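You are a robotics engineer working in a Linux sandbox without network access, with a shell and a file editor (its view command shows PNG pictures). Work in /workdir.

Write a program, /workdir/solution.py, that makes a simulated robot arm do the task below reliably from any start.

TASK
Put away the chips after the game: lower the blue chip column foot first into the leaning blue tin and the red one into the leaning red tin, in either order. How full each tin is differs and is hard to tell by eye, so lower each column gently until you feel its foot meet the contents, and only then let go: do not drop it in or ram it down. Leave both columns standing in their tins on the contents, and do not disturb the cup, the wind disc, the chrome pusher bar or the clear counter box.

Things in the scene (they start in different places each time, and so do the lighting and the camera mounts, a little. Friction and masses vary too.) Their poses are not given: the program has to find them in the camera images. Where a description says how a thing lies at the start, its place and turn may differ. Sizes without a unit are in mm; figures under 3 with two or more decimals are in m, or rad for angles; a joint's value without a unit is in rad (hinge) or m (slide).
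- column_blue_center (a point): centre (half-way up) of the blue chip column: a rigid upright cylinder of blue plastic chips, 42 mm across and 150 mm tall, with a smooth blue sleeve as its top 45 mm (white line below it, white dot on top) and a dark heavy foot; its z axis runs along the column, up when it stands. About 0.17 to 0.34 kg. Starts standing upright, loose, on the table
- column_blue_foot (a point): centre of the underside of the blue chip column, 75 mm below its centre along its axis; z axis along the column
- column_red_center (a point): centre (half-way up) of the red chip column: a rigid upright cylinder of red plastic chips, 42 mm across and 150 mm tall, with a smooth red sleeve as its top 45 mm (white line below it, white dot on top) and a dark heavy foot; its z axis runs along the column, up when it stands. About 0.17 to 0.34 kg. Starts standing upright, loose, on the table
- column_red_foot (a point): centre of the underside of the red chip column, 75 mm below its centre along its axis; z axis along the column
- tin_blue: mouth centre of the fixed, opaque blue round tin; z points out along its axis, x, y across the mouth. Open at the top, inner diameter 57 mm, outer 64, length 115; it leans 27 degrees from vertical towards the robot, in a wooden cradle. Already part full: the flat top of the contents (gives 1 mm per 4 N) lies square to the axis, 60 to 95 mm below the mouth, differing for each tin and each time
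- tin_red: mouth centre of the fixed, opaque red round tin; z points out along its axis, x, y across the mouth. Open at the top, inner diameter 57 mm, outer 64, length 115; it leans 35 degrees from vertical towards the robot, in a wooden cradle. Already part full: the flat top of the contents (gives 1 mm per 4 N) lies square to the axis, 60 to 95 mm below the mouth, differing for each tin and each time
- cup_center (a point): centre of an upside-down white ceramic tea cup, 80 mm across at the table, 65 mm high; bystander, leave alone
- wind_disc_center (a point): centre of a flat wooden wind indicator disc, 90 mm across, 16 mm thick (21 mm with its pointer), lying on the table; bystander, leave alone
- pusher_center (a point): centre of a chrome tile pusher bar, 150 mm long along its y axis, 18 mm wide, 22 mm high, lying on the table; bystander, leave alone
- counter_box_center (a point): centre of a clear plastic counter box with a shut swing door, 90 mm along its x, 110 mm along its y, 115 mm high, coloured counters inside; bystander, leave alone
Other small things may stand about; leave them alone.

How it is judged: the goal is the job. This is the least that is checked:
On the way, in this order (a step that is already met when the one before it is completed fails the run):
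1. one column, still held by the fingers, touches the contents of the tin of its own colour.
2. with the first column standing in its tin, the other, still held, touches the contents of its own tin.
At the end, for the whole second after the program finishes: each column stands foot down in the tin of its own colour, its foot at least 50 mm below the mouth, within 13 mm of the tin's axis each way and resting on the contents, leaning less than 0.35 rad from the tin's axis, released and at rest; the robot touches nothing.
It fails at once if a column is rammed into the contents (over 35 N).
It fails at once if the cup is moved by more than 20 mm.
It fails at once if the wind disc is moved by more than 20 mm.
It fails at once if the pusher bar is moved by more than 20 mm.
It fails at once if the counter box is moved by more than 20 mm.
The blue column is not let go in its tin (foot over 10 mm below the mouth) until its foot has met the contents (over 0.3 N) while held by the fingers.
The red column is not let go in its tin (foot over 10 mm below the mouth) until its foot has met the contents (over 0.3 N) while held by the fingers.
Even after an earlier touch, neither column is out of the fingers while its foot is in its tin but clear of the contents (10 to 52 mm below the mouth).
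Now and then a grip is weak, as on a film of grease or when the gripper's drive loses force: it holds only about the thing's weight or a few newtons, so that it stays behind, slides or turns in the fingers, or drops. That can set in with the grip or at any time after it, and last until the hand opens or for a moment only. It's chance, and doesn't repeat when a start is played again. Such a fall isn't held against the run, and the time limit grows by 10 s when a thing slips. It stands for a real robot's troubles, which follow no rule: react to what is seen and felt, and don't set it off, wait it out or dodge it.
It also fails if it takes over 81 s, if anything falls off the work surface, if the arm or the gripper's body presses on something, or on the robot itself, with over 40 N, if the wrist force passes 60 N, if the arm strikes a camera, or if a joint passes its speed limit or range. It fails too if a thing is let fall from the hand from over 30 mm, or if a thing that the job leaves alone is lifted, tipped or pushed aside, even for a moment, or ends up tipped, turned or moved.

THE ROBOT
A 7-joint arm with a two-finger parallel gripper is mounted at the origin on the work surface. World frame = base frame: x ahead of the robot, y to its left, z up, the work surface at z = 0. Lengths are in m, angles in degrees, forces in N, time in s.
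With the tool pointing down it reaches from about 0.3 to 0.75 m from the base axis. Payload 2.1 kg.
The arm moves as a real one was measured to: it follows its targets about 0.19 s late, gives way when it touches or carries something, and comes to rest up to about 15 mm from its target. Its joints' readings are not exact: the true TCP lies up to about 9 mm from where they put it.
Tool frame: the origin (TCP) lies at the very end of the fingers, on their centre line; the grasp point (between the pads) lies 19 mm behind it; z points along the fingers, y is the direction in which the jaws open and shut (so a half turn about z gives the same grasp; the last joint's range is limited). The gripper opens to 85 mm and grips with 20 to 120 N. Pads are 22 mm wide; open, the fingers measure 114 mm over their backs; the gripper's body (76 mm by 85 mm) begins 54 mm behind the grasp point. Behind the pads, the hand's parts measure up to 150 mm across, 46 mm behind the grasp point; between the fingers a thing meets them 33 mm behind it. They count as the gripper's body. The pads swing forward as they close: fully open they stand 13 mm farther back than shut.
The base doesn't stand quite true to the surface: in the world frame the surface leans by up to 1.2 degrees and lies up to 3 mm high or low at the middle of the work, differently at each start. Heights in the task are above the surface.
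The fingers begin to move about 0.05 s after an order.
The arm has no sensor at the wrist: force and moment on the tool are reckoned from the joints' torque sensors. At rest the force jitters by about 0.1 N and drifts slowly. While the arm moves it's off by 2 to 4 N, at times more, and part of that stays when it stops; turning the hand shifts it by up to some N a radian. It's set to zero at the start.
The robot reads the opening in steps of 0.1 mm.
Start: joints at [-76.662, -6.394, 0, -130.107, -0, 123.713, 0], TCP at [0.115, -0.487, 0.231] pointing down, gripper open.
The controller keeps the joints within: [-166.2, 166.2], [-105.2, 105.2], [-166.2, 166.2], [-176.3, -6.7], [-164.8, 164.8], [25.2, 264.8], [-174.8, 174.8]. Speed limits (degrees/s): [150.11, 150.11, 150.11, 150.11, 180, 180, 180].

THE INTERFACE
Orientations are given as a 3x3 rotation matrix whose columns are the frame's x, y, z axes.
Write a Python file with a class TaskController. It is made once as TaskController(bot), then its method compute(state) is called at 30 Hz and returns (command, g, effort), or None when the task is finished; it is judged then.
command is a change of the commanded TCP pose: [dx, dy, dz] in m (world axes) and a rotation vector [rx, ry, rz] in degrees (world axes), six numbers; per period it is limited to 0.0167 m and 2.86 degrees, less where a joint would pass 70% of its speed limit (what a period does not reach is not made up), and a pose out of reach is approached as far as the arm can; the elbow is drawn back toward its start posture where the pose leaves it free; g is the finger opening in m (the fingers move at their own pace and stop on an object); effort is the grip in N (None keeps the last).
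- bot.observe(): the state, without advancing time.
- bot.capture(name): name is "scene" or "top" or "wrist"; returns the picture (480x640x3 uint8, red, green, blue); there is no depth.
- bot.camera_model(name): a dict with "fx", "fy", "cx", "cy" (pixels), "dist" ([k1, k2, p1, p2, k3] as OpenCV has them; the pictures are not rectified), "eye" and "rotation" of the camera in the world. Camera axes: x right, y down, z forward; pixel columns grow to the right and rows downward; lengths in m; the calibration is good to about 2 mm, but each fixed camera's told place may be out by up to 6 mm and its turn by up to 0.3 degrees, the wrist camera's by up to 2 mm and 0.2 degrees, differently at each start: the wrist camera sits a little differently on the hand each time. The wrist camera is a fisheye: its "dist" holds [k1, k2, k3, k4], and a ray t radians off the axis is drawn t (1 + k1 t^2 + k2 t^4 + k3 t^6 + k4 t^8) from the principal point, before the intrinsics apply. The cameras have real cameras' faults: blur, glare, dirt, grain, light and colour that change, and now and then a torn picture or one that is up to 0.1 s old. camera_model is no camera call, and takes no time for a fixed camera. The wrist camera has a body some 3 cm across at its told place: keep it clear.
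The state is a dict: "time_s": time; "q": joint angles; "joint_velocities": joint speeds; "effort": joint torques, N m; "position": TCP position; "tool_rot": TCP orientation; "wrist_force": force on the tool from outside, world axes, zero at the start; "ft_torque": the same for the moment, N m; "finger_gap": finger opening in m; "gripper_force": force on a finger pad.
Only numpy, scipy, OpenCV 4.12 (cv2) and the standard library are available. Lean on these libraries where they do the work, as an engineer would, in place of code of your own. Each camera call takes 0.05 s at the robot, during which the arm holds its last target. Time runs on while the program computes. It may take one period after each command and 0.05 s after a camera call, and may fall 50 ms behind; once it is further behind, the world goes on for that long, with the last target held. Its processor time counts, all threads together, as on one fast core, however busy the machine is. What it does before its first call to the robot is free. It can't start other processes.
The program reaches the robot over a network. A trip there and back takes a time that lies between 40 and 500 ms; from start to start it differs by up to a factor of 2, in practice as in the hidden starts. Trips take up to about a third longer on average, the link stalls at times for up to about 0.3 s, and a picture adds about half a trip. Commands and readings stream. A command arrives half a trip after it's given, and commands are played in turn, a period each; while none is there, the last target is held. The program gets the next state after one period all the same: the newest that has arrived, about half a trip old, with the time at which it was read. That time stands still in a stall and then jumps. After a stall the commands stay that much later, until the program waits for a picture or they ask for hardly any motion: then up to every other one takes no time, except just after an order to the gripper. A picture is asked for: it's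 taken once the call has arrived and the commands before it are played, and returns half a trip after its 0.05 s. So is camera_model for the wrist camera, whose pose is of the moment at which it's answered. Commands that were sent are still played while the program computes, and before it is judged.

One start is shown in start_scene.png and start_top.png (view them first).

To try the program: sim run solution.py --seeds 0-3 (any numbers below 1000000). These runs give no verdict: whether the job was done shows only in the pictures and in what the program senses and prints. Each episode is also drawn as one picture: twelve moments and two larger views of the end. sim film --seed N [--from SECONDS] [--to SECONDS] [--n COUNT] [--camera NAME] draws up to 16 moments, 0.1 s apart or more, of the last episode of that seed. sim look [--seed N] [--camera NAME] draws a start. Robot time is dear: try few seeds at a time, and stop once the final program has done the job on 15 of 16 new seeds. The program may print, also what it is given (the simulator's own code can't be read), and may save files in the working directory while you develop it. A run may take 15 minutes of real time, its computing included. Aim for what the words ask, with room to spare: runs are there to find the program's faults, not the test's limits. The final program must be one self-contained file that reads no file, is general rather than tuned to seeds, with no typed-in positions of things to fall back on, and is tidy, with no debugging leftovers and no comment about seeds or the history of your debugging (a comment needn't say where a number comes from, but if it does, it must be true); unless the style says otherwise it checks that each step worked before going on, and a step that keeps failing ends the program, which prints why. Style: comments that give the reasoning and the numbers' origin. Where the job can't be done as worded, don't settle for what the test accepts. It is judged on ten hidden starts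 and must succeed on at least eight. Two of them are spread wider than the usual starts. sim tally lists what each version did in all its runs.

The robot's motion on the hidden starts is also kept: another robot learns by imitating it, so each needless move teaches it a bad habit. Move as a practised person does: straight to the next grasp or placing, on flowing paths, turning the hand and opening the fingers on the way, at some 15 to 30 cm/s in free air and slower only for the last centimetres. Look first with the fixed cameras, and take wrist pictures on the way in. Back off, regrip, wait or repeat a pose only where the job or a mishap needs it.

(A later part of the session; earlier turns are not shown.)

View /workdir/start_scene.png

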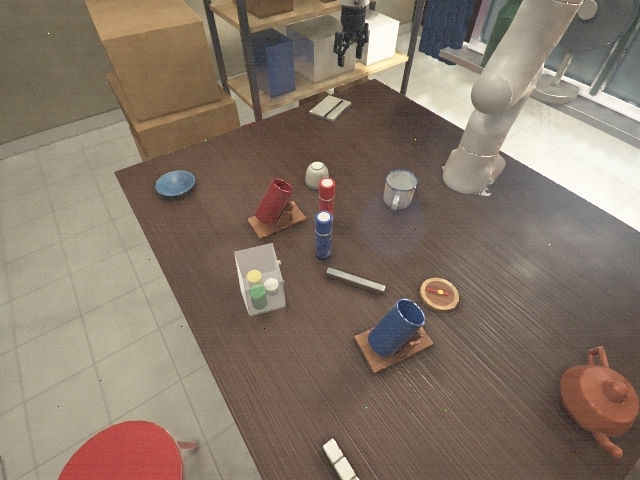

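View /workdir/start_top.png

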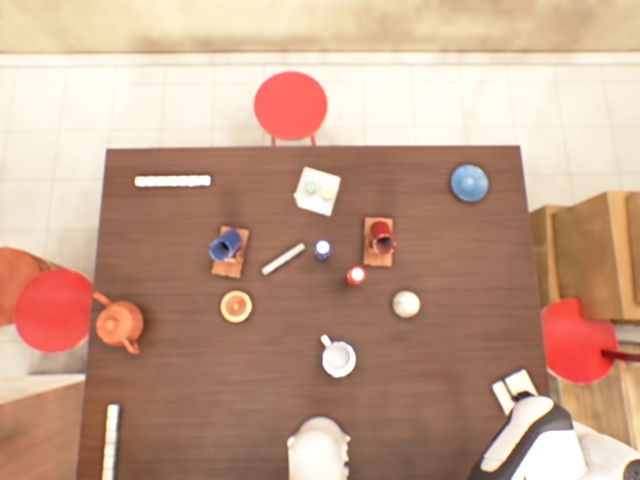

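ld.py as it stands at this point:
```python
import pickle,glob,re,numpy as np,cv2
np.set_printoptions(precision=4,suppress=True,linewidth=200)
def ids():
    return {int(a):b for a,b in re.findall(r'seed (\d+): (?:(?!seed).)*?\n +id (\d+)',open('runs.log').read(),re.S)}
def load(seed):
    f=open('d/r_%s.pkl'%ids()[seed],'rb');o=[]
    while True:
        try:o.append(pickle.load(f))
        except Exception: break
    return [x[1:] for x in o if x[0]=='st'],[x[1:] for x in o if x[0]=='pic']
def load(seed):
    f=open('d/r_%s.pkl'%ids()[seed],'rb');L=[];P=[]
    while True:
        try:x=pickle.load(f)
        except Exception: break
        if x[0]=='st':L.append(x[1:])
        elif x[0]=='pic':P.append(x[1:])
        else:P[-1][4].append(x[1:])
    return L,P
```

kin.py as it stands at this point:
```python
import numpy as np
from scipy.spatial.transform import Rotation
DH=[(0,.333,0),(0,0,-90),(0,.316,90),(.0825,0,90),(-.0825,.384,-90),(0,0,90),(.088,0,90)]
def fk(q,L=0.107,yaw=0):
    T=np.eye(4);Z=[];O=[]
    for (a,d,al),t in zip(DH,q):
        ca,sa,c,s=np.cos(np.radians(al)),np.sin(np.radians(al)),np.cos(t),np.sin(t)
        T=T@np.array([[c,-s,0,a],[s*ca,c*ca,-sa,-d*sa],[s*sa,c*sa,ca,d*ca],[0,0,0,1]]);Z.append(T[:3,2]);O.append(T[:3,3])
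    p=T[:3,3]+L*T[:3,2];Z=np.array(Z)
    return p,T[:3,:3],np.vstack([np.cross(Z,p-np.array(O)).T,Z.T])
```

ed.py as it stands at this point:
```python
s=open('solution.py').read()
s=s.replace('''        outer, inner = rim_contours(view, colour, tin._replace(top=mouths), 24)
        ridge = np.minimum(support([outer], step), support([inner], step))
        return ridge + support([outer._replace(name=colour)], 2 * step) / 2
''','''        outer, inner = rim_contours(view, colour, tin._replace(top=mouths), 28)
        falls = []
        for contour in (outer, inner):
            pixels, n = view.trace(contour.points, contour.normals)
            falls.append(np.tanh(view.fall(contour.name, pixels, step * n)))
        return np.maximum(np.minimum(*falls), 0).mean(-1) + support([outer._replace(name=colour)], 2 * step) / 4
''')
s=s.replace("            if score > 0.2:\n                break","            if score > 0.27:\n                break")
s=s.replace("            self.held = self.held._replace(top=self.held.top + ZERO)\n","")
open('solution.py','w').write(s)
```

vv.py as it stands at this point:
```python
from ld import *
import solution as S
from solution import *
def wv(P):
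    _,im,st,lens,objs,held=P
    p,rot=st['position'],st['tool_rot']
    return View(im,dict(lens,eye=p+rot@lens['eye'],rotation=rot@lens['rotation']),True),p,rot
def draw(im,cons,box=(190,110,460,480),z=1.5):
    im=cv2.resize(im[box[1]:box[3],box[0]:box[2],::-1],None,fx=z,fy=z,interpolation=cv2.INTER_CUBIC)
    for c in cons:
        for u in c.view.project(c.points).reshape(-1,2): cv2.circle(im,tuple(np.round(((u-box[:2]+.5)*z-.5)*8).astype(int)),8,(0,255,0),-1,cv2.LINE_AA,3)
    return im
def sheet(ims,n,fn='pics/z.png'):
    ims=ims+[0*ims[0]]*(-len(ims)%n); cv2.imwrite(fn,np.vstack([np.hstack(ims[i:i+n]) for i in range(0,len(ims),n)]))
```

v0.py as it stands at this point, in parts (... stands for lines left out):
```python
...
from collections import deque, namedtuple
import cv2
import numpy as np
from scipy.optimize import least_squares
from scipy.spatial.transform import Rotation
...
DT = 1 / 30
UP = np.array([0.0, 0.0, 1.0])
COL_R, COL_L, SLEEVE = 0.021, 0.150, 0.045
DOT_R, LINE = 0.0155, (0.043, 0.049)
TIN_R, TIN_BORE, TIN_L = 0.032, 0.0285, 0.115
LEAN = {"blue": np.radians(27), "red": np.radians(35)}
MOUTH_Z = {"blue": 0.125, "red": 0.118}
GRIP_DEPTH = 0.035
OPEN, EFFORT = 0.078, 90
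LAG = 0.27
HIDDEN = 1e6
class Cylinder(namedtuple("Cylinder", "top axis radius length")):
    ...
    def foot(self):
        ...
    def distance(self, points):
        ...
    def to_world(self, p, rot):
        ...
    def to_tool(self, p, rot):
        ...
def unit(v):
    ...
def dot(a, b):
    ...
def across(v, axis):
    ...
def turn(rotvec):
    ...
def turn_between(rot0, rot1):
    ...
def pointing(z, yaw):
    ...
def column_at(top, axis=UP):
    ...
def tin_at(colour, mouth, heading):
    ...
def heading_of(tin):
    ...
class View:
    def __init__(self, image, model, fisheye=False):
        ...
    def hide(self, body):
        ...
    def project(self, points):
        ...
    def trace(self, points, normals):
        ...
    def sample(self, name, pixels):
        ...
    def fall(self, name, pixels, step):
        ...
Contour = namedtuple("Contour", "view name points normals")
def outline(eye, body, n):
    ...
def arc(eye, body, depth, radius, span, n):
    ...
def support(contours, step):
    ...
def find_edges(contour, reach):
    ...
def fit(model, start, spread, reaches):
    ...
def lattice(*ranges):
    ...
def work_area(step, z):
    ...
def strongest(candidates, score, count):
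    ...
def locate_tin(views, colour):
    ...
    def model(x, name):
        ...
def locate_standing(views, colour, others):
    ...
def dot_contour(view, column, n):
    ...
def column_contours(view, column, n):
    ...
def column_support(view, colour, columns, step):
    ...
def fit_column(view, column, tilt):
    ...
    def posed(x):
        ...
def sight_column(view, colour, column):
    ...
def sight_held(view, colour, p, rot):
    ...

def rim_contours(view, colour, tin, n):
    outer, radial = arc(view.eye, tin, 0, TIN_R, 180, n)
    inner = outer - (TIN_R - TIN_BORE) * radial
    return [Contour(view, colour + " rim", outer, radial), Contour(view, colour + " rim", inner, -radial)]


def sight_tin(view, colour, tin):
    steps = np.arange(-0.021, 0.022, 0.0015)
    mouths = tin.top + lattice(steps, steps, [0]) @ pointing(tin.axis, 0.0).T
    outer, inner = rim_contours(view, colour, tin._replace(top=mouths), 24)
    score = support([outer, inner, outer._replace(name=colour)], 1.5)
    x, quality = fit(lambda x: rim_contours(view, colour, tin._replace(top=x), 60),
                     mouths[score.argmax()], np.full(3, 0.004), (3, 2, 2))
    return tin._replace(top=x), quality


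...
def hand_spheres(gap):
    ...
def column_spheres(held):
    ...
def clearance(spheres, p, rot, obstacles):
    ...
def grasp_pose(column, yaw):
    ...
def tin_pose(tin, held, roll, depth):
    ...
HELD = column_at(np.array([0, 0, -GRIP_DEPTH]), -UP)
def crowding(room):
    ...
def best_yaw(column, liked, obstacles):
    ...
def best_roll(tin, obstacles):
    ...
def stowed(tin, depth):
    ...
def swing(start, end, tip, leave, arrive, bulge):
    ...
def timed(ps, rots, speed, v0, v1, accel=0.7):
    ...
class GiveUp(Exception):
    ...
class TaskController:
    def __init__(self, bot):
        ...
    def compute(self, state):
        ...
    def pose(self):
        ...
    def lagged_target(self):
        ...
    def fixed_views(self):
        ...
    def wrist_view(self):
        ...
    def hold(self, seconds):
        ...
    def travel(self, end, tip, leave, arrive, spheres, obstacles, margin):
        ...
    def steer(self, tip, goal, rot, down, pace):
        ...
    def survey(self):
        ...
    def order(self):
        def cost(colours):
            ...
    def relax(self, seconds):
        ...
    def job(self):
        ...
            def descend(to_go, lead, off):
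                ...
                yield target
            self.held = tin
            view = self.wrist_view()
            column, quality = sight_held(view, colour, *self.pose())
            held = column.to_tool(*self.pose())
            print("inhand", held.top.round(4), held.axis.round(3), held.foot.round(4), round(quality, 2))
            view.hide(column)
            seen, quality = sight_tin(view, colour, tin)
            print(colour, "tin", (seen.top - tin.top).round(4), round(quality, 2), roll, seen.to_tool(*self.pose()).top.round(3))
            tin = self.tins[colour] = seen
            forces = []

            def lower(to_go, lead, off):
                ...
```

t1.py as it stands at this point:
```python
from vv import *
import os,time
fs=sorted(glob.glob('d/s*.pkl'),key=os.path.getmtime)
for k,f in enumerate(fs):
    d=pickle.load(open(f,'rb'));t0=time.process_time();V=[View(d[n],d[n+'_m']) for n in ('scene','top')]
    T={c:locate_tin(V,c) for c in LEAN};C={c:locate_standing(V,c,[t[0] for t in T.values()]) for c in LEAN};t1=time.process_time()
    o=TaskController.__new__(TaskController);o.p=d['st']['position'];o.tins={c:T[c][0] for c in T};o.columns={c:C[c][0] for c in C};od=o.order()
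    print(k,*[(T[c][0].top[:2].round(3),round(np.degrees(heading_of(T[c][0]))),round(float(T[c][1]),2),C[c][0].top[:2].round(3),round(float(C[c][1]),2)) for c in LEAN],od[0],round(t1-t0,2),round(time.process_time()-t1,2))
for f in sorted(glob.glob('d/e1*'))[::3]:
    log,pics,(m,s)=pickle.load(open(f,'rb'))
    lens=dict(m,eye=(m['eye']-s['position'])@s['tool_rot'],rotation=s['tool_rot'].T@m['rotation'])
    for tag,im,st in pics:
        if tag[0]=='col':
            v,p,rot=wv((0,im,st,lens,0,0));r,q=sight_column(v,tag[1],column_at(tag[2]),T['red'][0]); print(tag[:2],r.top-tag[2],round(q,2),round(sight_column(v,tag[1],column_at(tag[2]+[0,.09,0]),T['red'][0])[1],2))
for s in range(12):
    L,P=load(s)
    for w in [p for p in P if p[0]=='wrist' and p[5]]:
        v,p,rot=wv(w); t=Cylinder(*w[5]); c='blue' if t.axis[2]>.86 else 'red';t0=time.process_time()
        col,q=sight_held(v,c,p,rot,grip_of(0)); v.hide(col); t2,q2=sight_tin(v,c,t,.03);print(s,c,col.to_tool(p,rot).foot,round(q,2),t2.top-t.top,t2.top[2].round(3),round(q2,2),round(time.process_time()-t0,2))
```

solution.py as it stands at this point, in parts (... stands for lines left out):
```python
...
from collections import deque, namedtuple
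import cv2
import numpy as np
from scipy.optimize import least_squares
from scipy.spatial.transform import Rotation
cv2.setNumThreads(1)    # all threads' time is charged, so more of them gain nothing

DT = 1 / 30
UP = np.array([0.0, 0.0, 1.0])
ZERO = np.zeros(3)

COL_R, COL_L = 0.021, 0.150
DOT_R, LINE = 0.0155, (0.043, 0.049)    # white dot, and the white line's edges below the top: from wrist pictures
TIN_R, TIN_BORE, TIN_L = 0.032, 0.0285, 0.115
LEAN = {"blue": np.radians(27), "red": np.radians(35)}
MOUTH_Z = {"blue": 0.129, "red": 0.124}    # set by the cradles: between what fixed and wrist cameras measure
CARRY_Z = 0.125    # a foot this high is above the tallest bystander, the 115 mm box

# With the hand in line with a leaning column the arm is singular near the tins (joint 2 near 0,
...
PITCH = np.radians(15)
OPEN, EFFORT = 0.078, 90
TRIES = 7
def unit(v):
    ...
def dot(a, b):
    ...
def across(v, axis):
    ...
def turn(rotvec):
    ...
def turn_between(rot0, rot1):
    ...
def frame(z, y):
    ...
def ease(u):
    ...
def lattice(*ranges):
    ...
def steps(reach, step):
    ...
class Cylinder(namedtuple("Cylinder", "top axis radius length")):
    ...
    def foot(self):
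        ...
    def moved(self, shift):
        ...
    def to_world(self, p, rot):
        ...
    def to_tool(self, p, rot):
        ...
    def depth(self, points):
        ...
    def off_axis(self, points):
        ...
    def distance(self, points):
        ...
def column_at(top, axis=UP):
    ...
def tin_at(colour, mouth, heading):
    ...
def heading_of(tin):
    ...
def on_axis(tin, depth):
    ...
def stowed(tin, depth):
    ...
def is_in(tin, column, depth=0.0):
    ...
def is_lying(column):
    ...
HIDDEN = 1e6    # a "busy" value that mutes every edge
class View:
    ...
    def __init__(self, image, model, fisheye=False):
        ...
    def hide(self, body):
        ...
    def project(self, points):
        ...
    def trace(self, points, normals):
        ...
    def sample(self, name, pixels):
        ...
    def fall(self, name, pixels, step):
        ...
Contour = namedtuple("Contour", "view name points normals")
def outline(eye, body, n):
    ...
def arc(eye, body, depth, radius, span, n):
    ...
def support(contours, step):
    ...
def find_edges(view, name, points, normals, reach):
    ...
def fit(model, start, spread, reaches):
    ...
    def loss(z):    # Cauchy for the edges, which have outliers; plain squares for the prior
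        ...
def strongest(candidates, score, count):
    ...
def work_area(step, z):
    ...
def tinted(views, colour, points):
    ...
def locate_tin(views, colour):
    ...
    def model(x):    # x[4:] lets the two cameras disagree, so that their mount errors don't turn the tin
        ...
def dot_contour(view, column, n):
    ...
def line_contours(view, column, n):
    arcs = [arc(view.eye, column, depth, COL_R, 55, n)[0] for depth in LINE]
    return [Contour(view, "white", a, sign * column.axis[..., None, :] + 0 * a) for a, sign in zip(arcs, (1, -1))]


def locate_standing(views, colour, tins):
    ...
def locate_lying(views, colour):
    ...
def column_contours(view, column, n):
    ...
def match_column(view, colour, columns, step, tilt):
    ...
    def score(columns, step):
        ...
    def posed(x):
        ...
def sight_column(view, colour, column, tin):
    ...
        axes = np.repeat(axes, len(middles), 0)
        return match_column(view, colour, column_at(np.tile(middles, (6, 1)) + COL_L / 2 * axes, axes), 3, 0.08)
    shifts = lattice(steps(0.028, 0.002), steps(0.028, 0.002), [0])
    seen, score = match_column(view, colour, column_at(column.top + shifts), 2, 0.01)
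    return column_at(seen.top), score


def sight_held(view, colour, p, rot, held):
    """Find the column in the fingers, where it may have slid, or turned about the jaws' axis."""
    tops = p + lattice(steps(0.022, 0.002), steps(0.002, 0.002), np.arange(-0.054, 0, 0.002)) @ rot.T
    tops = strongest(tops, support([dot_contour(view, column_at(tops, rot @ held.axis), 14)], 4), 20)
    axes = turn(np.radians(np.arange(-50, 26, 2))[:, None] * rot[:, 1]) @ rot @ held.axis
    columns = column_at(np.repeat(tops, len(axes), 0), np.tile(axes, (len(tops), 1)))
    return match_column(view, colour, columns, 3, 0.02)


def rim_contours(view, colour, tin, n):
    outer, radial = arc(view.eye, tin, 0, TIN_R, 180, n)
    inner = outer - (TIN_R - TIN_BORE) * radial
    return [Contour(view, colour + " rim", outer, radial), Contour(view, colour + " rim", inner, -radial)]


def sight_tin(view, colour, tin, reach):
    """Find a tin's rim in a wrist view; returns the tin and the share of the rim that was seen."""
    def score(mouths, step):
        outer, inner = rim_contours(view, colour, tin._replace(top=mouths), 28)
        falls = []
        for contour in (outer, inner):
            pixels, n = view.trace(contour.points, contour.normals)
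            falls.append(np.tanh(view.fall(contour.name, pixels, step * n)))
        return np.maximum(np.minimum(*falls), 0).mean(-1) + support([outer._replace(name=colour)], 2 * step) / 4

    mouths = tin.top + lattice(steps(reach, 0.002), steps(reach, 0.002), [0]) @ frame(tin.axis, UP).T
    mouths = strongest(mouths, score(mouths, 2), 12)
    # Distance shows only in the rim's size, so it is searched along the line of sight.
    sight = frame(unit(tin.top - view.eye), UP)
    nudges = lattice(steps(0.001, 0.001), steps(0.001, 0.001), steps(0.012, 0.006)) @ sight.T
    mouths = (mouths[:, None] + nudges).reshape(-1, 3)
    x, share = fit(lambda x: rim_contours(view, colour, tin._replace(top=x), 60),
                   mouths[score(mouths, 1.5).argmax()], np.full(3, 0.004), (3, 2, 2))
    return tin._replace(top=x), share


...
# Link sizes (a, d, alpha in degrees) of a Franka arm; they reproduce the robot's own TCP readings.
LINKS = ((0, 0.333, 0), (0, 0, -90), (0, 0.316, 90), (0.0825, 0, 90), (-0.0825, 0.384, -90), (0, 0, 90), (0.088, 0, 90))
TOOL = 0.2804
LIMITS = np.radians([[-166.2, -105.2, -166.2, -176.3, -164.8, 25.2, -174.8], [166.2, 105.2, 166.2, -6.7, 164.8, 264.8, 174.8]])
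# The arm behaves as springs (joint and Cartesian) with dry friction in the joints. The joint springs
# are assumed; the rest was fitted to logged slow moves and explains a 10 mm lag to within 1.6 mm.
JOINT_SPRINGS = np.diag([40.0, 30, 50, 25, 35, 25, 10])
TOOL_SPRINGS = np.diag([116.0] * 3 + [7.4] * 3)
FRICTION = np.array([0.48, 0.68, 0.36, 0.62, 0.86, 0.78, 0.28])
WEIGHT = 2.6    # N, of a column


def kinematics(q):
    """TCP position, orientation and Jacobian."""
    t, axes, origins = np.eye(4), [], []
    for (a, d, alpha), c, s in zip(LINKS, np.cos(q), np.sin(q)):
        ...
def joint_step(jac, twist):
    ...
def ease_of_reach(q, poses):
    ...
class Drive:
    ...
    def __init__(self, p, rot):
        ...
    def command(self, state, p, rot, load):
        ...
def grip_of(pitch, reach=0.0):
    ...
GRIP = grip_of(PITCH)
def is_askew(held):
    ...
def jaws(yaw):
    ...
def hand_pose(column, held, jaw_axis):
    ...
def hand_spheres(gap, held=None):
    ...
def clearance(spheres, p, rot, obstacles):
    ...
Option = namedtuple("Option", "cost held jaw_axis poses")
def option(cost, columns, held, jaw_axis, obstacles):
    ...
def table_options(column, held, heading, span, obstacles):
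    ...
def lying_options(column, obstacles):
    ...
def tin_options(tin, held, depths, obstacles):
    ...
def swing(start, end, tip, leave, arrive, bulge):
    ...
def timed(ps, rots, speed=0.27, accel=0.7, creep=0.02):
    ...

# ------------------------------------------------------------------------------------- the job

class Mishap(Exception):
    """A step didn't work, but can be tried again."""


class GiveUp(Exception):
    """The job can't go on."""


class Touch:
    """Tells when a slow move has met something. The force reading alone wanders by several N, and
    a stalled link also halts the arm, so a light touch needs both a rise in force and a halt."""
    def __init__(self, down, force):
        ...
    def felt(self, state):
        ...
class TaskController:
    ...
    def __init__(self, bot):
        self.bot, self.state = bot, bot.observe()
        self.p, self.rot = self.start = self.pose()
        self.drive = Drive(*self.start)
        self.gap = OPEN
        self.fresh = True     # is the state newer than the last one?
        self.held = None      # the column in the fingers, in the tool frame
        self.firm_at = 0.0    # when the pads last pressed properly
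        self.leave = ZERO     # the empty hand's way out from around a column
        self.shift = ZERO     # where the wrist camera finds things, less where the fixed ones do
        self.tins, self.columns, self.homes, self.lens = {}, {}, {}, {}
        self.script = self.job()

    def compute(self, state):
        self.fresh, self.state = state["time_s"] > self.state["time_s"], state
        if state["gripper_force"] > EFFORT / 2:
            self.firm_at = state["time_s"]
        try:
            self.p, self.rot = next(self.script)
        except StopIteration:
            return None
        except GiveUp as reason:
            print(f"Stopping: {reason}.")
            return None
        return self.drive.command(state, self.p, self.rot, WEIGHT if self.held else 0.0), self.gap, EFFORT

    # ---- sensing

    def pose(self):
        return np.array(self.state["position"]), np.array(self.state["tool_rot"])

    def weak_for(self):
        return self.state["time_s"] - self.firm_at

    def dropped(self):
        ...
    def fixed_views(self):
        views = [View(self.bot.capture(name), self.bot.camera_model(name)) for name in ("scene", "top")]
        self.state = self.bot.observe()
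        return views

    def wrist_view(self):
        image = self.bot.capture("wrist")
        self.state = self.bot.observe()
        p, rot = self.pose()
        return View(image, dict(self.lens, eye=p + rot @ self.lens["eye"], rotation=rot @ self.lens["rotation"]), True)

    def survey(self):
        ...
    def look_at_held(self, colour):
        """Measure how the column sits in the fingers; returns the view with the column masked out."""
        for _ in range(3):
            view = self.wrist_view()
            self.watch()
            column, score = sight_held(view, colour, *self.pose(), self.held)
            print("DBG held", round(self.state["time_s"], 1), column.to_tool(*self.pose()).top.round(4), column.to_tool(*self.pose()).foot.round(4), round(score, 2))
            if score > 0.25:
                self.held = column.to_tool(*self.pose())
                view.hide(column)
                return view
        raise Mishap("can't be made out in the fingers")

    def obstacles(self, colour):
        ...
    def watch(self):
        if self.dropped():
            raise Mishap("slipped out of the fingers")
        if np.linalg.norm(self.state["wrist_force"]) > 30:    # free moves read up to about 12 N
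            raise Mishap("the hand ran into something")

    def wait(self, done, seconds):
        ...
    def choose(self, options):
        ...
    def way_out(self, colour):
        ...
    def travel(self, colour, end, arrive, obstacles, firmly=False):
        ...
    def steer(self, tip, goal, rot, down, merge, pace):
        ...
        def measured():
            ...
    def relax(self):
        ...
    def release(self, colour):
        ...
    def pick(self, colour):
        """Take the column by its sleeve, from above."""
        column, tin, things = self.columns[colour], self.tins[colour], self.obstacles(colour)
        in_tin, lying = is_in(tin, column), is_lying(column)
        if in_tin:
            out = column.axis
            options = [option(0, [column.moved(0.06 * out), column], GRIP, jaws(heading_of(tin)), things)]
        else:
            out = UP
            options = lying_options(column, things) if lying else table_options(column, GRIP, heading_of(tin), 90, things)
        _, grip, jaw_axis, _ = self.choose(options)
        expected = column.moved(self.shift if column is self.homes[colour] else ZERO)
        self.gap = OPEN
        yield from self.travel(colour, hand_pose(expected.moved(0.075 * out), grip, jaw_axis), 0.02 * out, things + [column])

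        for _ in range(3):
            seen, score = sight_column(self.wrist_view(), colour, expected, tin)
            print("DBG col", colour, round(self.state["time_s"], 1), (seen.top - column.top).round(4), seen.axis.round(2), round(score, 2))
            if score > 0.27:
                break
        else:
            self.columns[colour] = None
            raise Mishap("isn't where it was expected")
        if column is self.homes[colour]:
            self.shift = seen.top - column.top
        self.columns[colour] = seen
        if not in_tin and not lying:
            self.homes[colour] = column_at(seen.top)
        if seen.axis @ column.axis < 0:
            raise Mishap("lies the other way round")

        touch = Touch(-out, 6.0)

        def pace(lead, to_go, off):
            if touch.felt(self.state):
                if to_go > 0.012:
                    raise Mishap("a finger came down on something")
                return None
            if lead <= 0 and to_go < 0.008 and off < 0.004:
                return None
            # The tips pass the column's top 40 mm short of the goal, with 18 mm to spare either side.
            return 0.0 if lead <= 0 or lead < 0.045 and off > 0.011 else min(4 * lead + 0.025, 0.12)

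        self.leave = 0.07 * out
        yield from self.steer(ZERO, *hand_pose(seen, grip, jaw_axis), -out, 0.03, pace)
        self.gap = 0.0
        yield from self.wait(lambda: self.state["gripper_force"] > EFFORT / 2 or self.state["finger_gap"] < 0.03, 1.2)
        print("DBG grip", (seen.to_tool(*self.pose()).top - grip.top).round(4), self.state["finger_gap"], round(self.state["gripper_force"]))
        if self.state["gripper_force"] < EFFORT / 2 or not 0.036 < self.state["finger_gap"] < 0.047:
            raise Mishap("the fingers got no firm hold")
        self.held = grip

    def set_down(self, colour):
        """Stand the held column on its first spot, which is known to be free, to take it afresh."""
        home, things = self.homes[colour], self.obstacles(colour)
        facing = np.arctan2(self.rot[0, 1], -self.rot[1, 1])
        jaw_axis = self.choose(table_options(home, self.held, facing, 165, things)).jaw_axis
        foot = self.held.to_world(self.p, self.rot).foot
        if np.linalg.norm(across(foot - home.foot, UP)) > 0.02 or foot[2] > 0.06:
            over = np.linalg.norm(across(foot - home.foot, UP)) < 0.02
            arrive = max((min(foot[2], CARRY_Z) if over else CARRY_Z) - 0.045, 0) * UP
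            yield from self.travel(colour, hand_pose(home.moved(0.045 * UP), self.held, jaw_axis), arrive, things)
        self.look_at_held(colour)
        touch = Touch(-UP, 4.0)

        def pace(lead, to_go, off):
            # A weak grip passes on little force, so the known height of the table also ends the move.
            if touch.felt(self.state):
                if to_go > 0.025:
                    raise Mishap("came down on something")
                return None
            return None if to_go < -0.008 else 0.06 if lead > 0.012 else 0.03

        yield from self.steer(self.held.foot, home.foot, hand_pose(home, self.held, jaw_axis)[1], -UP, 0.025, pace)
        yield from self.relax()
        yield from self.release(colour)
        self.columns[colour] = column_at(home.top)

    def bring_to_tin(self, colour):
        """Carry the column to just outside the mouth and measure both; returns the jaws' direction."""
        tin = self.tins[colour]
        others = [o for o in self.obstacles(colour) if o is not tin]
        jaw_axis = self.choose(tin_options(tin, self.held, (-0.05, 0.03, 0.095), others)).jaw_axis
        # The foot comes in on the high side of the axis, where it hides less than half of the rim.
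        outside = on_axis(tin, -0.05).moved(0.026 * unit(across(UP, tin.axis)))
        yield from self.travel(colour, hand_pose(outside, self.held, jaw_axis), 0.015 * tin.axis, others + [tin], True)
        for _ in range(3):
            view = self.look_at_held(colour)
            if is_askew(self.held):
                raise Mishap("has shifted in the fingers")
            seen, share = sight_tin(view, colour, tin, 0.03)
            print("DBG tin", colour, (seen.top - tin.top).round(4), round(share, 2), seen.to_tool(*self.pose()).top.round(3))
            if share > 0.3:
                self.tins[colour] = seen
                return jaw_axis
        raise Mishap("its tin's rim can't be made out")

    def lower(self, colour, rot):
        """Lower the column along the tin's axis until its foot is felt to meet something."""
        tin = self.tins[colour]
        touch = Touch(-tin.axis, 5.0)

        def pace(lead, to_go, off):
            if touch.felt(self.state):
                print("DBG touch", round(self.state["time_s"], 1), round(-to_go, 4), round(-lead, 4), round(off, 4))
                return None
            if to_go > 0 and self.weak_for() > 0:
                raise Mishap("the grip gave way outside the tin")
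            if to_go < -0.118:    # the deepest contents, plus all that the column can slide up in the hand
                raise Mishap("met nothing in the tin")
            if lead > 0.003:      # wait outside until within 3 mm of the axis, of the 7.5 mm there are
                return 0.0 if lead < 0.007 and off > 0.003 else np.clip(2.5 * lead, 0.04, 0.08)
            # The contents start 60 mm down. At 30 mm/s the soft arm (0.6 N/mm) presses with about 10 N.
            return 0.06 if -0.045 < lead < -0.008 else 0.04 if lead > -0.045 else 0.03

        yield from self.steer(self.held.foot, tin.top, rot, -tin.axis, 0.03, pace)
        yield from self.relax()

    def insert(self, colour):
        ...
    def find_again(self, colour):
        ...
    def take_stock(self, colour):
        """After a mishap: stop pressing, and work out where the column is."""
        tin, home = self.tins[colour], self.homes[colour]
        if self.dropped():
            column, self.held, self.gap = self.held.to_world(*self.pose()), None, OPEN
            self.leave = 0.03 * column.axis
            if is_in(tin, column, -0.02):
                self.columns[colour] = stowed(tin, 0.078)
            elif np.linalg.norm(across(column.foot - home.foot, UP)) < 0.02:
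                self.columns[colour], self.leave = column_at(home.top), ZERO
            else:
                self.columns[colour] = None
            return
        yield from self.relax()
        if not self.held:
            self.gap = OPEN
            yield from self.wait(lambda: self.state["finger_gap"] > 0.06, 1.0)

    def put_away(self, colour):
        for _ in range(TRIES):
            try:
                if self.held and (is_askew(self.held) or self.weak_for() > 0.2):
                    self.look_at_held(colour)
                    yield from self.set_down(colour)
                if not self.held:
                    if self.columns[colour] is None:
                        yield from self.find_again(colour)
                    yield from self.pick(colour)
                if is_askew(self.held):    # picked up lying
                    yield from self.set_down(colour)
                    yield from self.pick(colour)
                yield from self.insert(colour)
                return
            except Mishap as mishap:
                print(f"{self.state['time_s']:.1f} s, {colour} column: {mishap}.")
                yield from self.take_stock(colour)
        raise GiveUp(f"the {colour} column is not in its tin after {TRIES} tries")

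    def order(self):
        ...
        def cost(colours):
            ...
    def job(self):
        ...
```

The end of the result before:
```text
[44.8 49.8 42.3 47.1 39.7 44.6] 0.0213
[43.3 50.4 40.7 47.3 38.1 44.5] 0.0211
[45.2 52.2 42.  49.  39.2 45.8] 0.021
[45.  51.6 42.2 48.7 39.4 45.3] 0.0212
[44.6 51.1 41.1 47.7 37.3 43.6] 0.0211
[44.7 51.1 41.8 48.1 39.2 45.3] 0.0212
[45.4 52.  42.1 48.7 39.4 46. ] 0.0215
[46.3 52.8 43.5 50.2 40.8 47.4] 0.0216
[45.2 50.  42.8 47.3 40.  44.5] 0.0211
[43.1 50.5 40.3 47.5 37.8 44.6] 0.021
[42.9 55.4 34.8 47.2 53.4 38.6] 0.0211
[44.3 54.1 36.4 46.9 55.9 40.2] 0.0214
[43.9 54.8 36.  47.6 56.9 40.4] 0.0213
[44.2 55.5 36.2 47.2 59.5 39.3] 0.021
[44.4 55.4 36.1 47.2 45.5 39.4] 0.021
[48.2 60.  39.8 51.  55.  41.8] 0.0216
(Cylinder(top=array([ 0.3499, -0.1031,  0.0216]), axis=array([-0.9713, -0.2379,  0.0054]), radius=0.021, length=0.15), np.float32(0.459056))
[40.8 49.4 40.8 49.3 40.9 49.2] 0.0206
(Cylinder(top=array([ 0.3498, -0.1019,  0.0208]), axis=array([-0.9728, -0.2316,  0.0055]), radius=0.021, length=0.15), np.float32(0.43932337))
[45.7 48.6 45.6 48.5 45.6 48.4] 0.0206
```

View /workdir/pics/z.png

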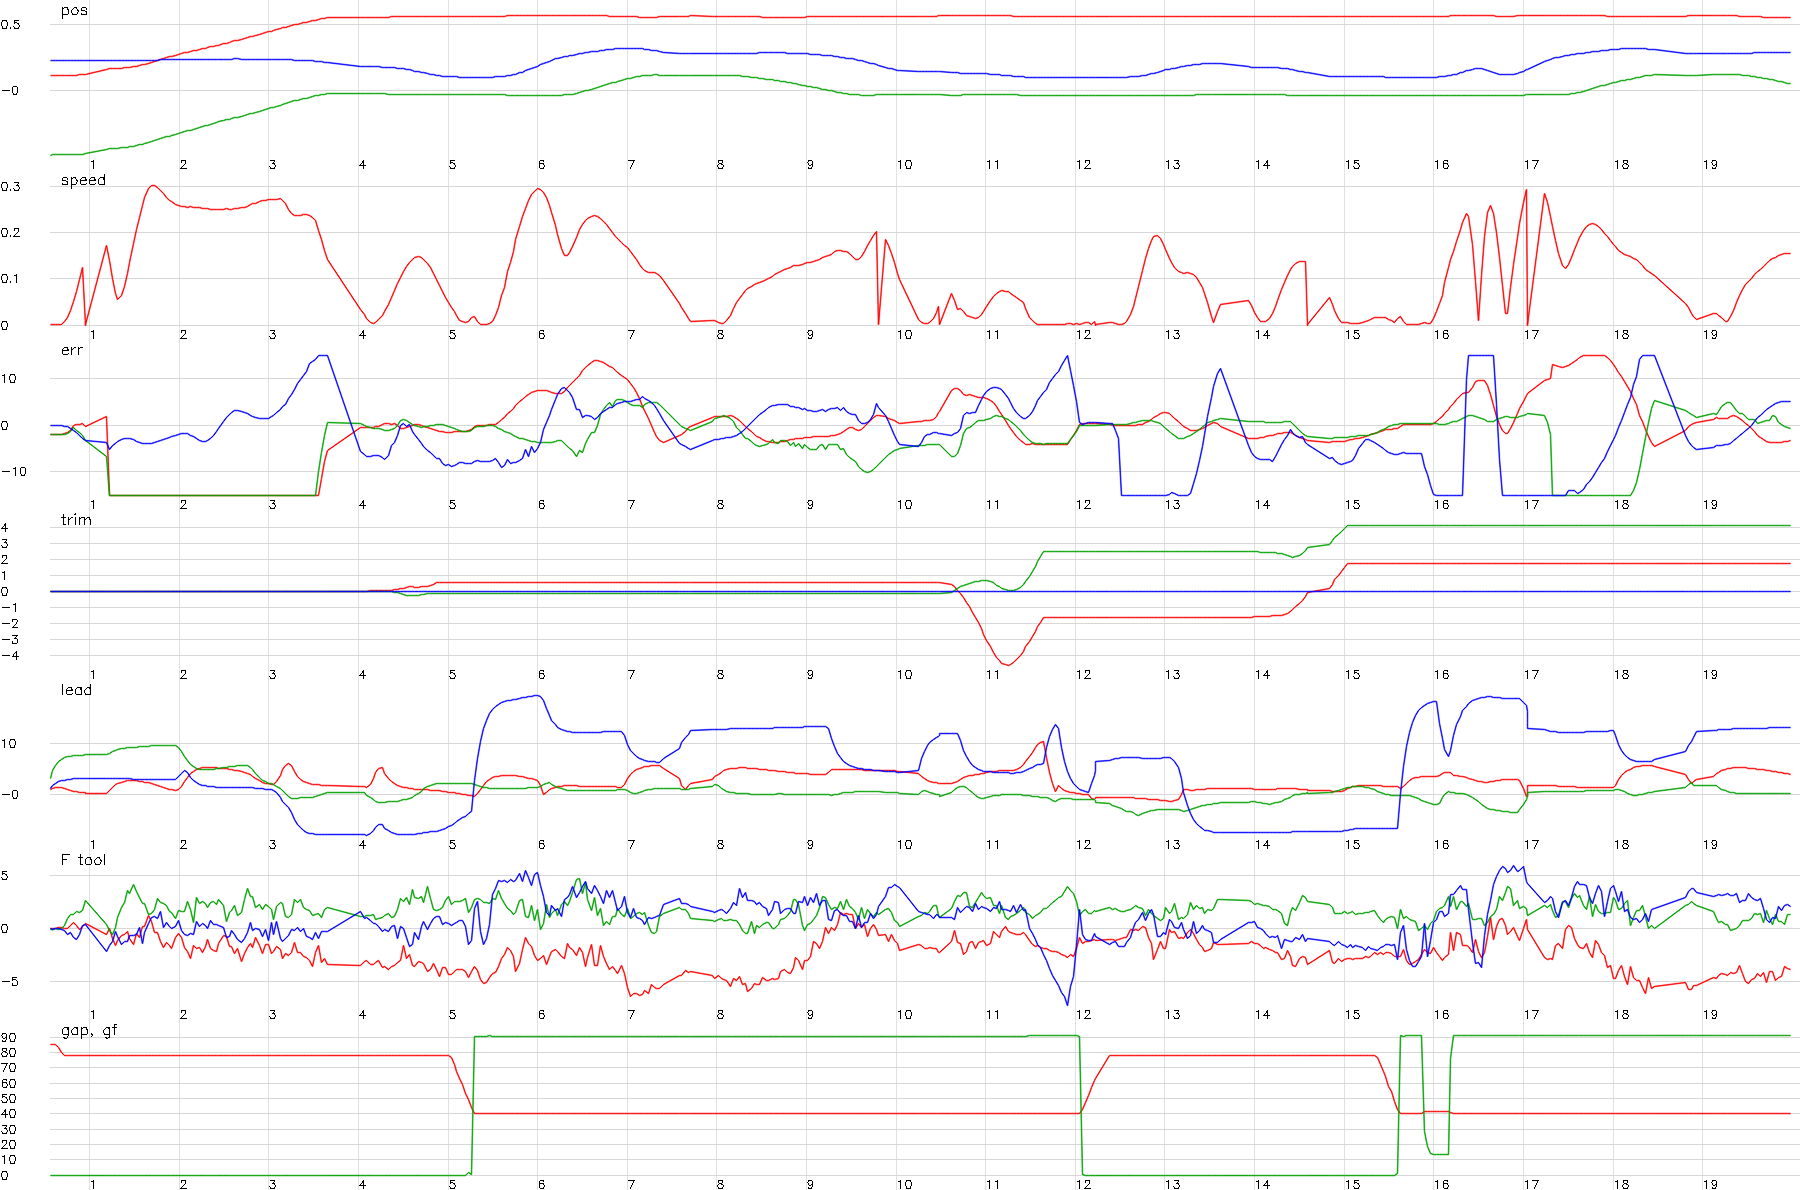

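```bash
cd /workdir; cat > fr.py <<'E'
from ld import *;from kin import *
from solution import turn_between,turn
from scipy.optimize import least_squares
def old(s):
    f=open('d0/r_%s.pkl'%ids()[s],'rb');L=[]
    while True:
        try:x=pickle.load(f)
        except Exception: return L
        if x[0]=='st':L.append(x[1:])
runs=[old(s) for s in (0,1,2,3,5,8,9,10)]+[[(l[0],l[1]+l[4][:3]+l[5][:3],turn(l[5][3:])@turn(l[4][3:])@l[2]) for l in load(s)[0]] for s in (4,5,6,7)]
rows=[]
for s,L in enumerate(runs):
    T=np.array([l[0]['time_s'] for l in L]);C=np.array([l[1] for l in L])
    for i in range(24,len(L)):
        st=L[i][0]; dt=np.diff(T[i-20:i+1])
        if dt.max()>.06 or dt.min()<.005: continue
        J=fk(np.radians(st['q']),.2804)[2];qd=np.array(st['joint_velocities']);v=J@np.radians(qd)
        sp=np.linalg.norm(v[:3])
        if not .015<sp<.12 or np.abs(np.diff(C[i-12:i+1],axis=0)).max()>.005: continue
        if st['gripper_force']>1 and np.linalg.norm(C[i]-C[i-3])<1e-3: continue
        k=8;e=np.r_[st['position']-C[i-k],turn_between(L[i-k][2],st['tool_rot'])]
        rows.append((J,qd,e,float(st['gripper_force']>1),v,s))
J,qd,e,ld,u,sd=map(np.array,zip(*rows));print(len(J))
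def res(x,raw=False):
    Kq=np.array([40,30,50,25,35,25,10.]);Kx=np.array([x[7]]*3+[x[8]]*3)
    K=np.diag(Kq)+np.einsum('nij,i,nik->njk',J,Kx,J)
    tau=-x[:7]*np.tanh(qd/x[12])+J[:,2]*(-x[9]*ld[:,None]-x[10])
    r=e-np.einsum('nij,nj->ni',J,np.linalg.solve(K,tau[...,None])[...,0])-x[11]*u
    r[:,3:]*=.15
    return r*1e3 if raw else r.ravel()*1e3
x0=np.r_[np.full(7,.5),200,10,2.5,0,0,.7]
r=least_squares(res,x0,loss='soft_l1',x_scale='jac');print(r.x)
print(np.sqrt((res(r.x,1)**2).mean(0)),np.median(abs(res(r.x,1)),0))
for s in set(sd): print(s,np.sqrt((res(r.x,1)[sd==s]**2).mean(0)),res(r.x,1)[(sd==s)&(ld==0)][:,:3].mean(0),res(r.x,1)[(sd==s)&(ld==1)][:,:3].mean(0))
E
python3 fr.py
```

```text
1762
[  0.3264   0.7511   0.2092   0.7581   0.8612   0.6512   0.261  162.8325   4.1635   1.2646   1.7801  -0.0294   0.6123]
[2.2791 2.3298 3.6929 1.2379 2.5603 3.9423] [1.1206 1.2162 1.7261 0.5467 0.5664 0.4486]
0 [1.6756 0.8898 2.9927 0.7039 0.827  0.7488] [-0.61   -0.1385 -0.4884] [-0.9744 -0.0626  0.0351]
1 [1.3953 1.4259 2.1662 1.1491 0.9842 0.8644] [-0.3833  1.5446 -0.4352] [ 0.1145 -0.6749  1.2098]
2 [2.8791 2.0767 2.3335 0.8877 0.6413 0.7974] [-0.441  -0.2347 -1.816 ] [-2.394  -1.311   1.0868]
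3 [1.3737 1.8792 2.2918 0.7058 0.9102 0.613 ] [ 0.7107  0.825  -0.223 ] [ 0.2792 -1.4337 -0.8987]
4 [2.0288 1.1741 2.5744 0.7526 0.8442 0.5988] [ 0.58    0.0363 -0.2153] [-1.2305  0.3174 -0.9973]
5 [1.7074 1.8535 3.3747 0.9864 0.5517 0.7167] [1.7973 0.8765 2.4985] [-0.4186 -1.9438  0.5272]
6 [2.2201 1.6974 2.9605 0.7146 1.114  0.7925] [-0.0931  1.407  -0.9979] [-0.5522 -1.0323 -0.2653]
7 [1.504  1.7765 2.3223 0.8616 0.5567 0.8539] [-0.4587 -1.1774 -0.2417] [ 0.2595 -0.6591  0.4357]
8 [3.0858 3.168  3.0274 1.5961 1.3597 1.0072] [ 0.2814 -1.4122 -1.18  ] [ 1.9479 -1.9971  1.2544]
9 [3.0414 1.888  1.8924 1.4463 1.3265 1.3662] [-0.0711  0.9538 -1.6326] [ 2.1748 -1.07    0.8329]
10 [2.8334 4.0367 5.2845 1.7744 1.6605 9.588 ] [ 1.1679 -2.5301  1.2505] [ 0.1846 -0.3303  2.0294]
11 [3.2179 2.2476 6.774  2.168  8.096  1.3471] [ 1.7473 -0.0313 -0.1054] [ 2.2995 -2.7375  5.8358]
```

```bash
cd /workdir; sed -i 's/for s in (4,5,6,7)\]/for s in (4,5)]/' fr.py; python3 fr.py | head -3; cat > ed.py <<'E'
s=open('solution.py').read()
def rep(a,b):
    global s
    assert s.count(a)==1,(a,s.count(a)); s=s.replace(a,b)
rep("DOT_R, LINE = 0.0155, (0.043, 0.049)    # white dot, and the white line's edges below the top: from wrist pictures",
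"""DOT_R = 0.0155                               # the white dot, measured in wrist pictures
LINE = ((0.0435, 0.021), (0.049, 0.0217))    # likewise the white line's two edges: below the top, radius""")
rep("arcs = [arc(view.eye, column, depth, COL_R, 55, n)[0] for depth in LINE]","arcs = [arc(view.eye, column, depth, radius, 45, n)[0] for depth, radius in LINE]")
rep('''    columns = column_at(np.repeat(tops, len(axes), 0), np.tile(axes, (len(tops), 1)))
    return match_column(view, colour, columns, 3, 0.02)''','''    tops, axes = np.repeat(tops, len(axes), 0), np.tile(axes, (len(tops), 1))
    # Seen end on, a column is only its top, which would fit whatever lies behind it.
    sidelong = np.linalg.norm(across(view.eye - tops, axes), axis=1) > 0.032
    return match_column(view, colour, column_at(tops[sidelong], axes[sidelong]), 3, 0.02)''')
rep('''    mouths = tin.top + lattice(steps(reach, 0.002), steps(reach, 0.002), [0]) @ frame(tin.axis, UP).T
    mouths = strongest(mouths, score(mouths, 2), 12)
    # Distance shows only in the rim's size, so it is searched along the line of sight.
    sight = frame(unit(tin.top - view.eye), UP)
    nudges = lattice(steps(0.001, 0.001), steps(0.001, 0.001), steps(0.012, 0.006)) @ sight.T
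''','''    sight = frame(unit(tin.top - view.eye), UP)
    mouths = tin.top + lattice(steps(0.026, 0.002), steps(0.026, 0.002), [-0.007, 0.007]) @ sight.T
    mouths = strongest(mouths, score(mouths, 2), 16)
    nudges = lattice(steps(0.001, 0.001), steps(0.001, 0.001), steps(0.008, 0.008)) @ sight.T
''')
rep("def sight_tin(view, colour, tin, reach):","def sight_tin(view, colour, tin):");rep("sight_tin(view, colour, tin, 0.03)","sight_tin(view, colour, tin)")
rep("[116.0] * 3 + [7.4] * 3","[150.0] * 3 + [5.5] * 3")
rep("[0.48, 0.68, 0.36, 0.62, 0.86, 0.78, 0.28]","[0.38, 0.74, 0.26, 0.73, 0.86, 0.69, 0.27]")
rep("WEIGHT = 2.6    # N, of a column","SAG = (1.7, 3.2)    # N that the hand hangs as if it bore: empty, and with a column")
rep("WEIGHT if self.held else 0.0","SAG[self.held is not None]")
rep('''        self.fresh, self.state = state["time_s"] > self.state["time_s"], state
        if state["gripper_force"] > EFFORT / 2:
            self.firm_at = state["time_s"]
''','''        self.read(state)
''')
rep('''    def pose(self):''','''    def read(self, state):
        self.fresh, self.state = state["time_s"] > self.state["time_s"], state
        if state["gripper_force"] > EFFORT / 2:
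            self.firm_at = state["time_s"]

    def pose(self):''')
s=s.replace("        self.state = self.bot.observe()\n","        self.read(self.bot.observe())\n")
rep('''class GiveUp(''','''class Blocked(Mishap):
    """The hand or its load is pressing on something."""


class GiveUp(''')
for m in ("the hand ran into","a finger came down","came down on something\")\n                return None\n            return None if"): s=s.replace('Mishap("'+m,'Blocked("'+m)
rep('''        """After a mishap: stop pressing, and work out where the column is."""''','''        """After a mishap: work out where the column is."""''')
rep('''            return
        yield from self.relax()
        if not self.held:
''','''        elif not self.held:
''')
rep('''                yield from self.take_stock(colour)''','''                if isinstance(mishap, Blocked):
                    yield from self.relax()
                yield from self.take_stock(colour)''')
rep('''            if score > 0.27:
                break''','''            # Glare can leave as little as 0.3, which clutter can match; so it must look as clear as before.
            if score > max(0.25, 0.55 * self.clarity.setdefault(colour, score) * (not lying)):
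                break''')
rep("self.tins, self.columns, self.homes, self.lens = {}, {}, {}, {}","self.tins, self.columns, self.homes, self.clarity, self.lens = {}, {}, {}, {}, {}")
rep('''        if self.state["gripper_force"] < EFFORT / 2 or not''','''        if self.state["finger_gap"] < 0.03:
            self.columns[colour] = None
        if self.state["gripper_force"] < EFFORT / 2 or not''')
open('solution.py','w').write(s)
E
python3 ed.py; sed -i 's/sight_tin(v,c,t,.03)/sight_tin(v,c,t)/' t1.py; cat > t2.py <<'E'
from vv import *
import time
for s in (0,1,2,5,8,9):
    f=open('d0/r_%s.pkl'%ids()[s],'rb')
    while True:
        try:x=pickle.load(f)
        except Exception: break
        if x[0]=='pic' and x[1]=='wrist' and x[6]:
            w=x[1:];v,p,rot=wv(w); t=Cylinder(*w[5]); c='blue' if t.axis[2]>.86 else 'red';t0=time.process_time()
            t=t.moved(UP*(MOUTH_Z[c]-t.top[2]))
            col,q=sight_held(v,c,p,rot,grip_of(0)); v.hide(col); t2,q2=sight_tin(v,c,t);print(s,c,col.to_tool(p,rot).foot,round(q,2),t2.top-t.top,t2.top[2].round(3),round(q2,2),round(time.process_time()-t0,2))
for s in (4,6,7):
    for w in load(s)[1]:
        if w[4] and w[4][0][0]=='sight_held':
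            v,p,rot=wv(w);col,q=sight_held(v,w[4][0][1][0],p,rot,GRIP);h=col.to_tool(p,rot);print(s,h.top,h.foot,round(q,2))
print(GRIP.top,GRIP.foot)
E
python3 t2.py
```

```text
1328
[  0.3872   0.8029   0.2773   0.7222   0.7758   0.6456   0.2385 148.6213   4.5116   1.0619   1.8798  -0.0241   0.6529]
[2.0202 1.7502 2.6967 0.8676 0.9236 0.7333] [1.0069 1.0276 1.5695 0.4017 0.4843 0.3925]
0 red [0.0064 0.0014 0.1151] 0.77 [-0.0022 -0.0279 -0.0073] 0.117 0.18 0.06
0 blue [ 0.008  -0.0012  0.1206] 0.78 [-0.0019 -0.0032  0.0108] 0.14 0.39 0.05
1 blue [-0.0036 -0.0007  0.1067] 0.73 [ 0.0017  0.0042 -0.0015] 0.128 0.55 0.06
1 red [-0.0043  0.0004  0.1057] 0.76 [0.0007 0.0019 0.0019] 0.126 0.38 0.06
2 blue [-0.002   0.001   0.1111] 0.87 [0.0082 0.0125 0.0062] 0.135 0.53 0.06
2 red [ 0.0021 -0.0019  0.1116] 0.86 [-0.0088  0.0111  0.0071] 0.131 0.44 0.05
5 blue [-0.0052  0.      0.1085] 0.86 [-0.0084 -0.0057 -0.0046] 0.124 0.51 0.06
5 red [ 0.002  -0.0022  0.1087] 0.88 [0.0055 0.0022 0.0066] 0.131 0.43 0.05
8 red [0.0003 0.0005 0.1108] 0.85 [0.0046 0.0271 0.0068] 0.131 0.38 0.05
8 blue [0.0021 0.0007 0.1053] 0.69 [0.0147 0.0105 0.001 ] 0.13 0.39 0.06
9 blue [-0.001   0.0004  0.1084] 0.83 [0.0013 0.0039 0.0018] 0.131 0.55 0.05
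9 red [-0.0003  0.0008  0.1091] 0.83 [-0.0125  0.0004  0.0009] 0.125 0.48 0.05
4 [-0.0078  0.0014 -0.0457] [0.0313 0.0013 0.0992] 0.82
4 [-0.0078  0.0015 -0.0457] [0.0312 0.0004 0.0992] 0.8
4 [-0.0076  0.0014 -0.0454] [0.0316 0.     0.0994] 0.82
4 [-0.0056  0.0011 -0.047 ] [0.0314 0.0019 0.0984] 0.8
4 [-0.0058  0.001  -0.0472] [0.0315 0.0023 0.0981] 0.86
4 [-0.0058  0.001  -0.0472] [0.0314 0.0021 0.0981] 0.86
4 [-0.0058  0.001  -0.0472] [0.0315 0.0023 0.0981] 0.86
4 [-0.0058  0.001  -0.0472] [0.0315 0.0022 0.0981] 0.87
4 [-0.0058  0.001  -0.0472] [0.0314 0.0021 0.0981] 0.86
6 [-0.0107  0.0009 -0.0463] [ 0.0287 -0.001   0.0985] 0.71
6 [-0.0106  0.001  -0.0462] [ 0.0287 -0.0015  0.0986] 0.65
6 [-0.0104  0.001  -0.0459] [ 0.0291 -0.0012  0.0988] 0.83
6 [-0.0051  0.0006 -0.0352] [0.0333 0.0002 0.1098] 0.68
6 [-0.005   0.0005 -0.0351] [0.0334 0.0009 0.1099] 0.69
6 [-0.0048  0.0006 -0.0348] [0.0338 0.0013 0.1102] 0.85
6 [-0.0092  0.0004 -0.0455] [0.0295 0.0016 0.0994] 0.72
6 [-0.0091  0.0004 -0.0454] [0.0296 0.0019 0.0995] 0.67
6 [-0.0091  0.0005 -0.0452] [0.0302 0.0026 0.0995] 0.84
6 [-0.0108  0.0006 -0.0459] [0.0224 0.0004 0.1004] 0.72
6 [-0.0109  0.0006 -0.0461] [0.0224 0.0005 0.1002] 0.7
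6 [-0.0108  0.0003 -0.0457] [ 0.0245 -0.0007  0.1001] 0.84
6 [-0.0069  0.0005 -0.0458] [0.0323 0.0009 0.099 ] 0.7
6 [-0.0068  0.0005 -0.0457] [0.0323 0.0009 0.0991] 0.72
6 [-0.0066  0.0006 -0.0454] [0.0327 0.0012 0.0994] 0.86
6 [-0.0092  0.0007 -0.0498] [ 0.0303 -0.0003  0.0949] 0.77
7 [-0.0062  0.0021 -0.0407] [ 0.0355 -0.0005  0.1033] 0.74
7 [-0.0062  0.0021 -0.0407] [ 0.0356 -0.0007  0.1033] 0.76
7 [-0.0053  0.0021 -0.0385] [0.0622 0.0038 0.0955] 0.7
[-0.0041  0.     -0.0345] [0.0347 0.     0.1104]
```

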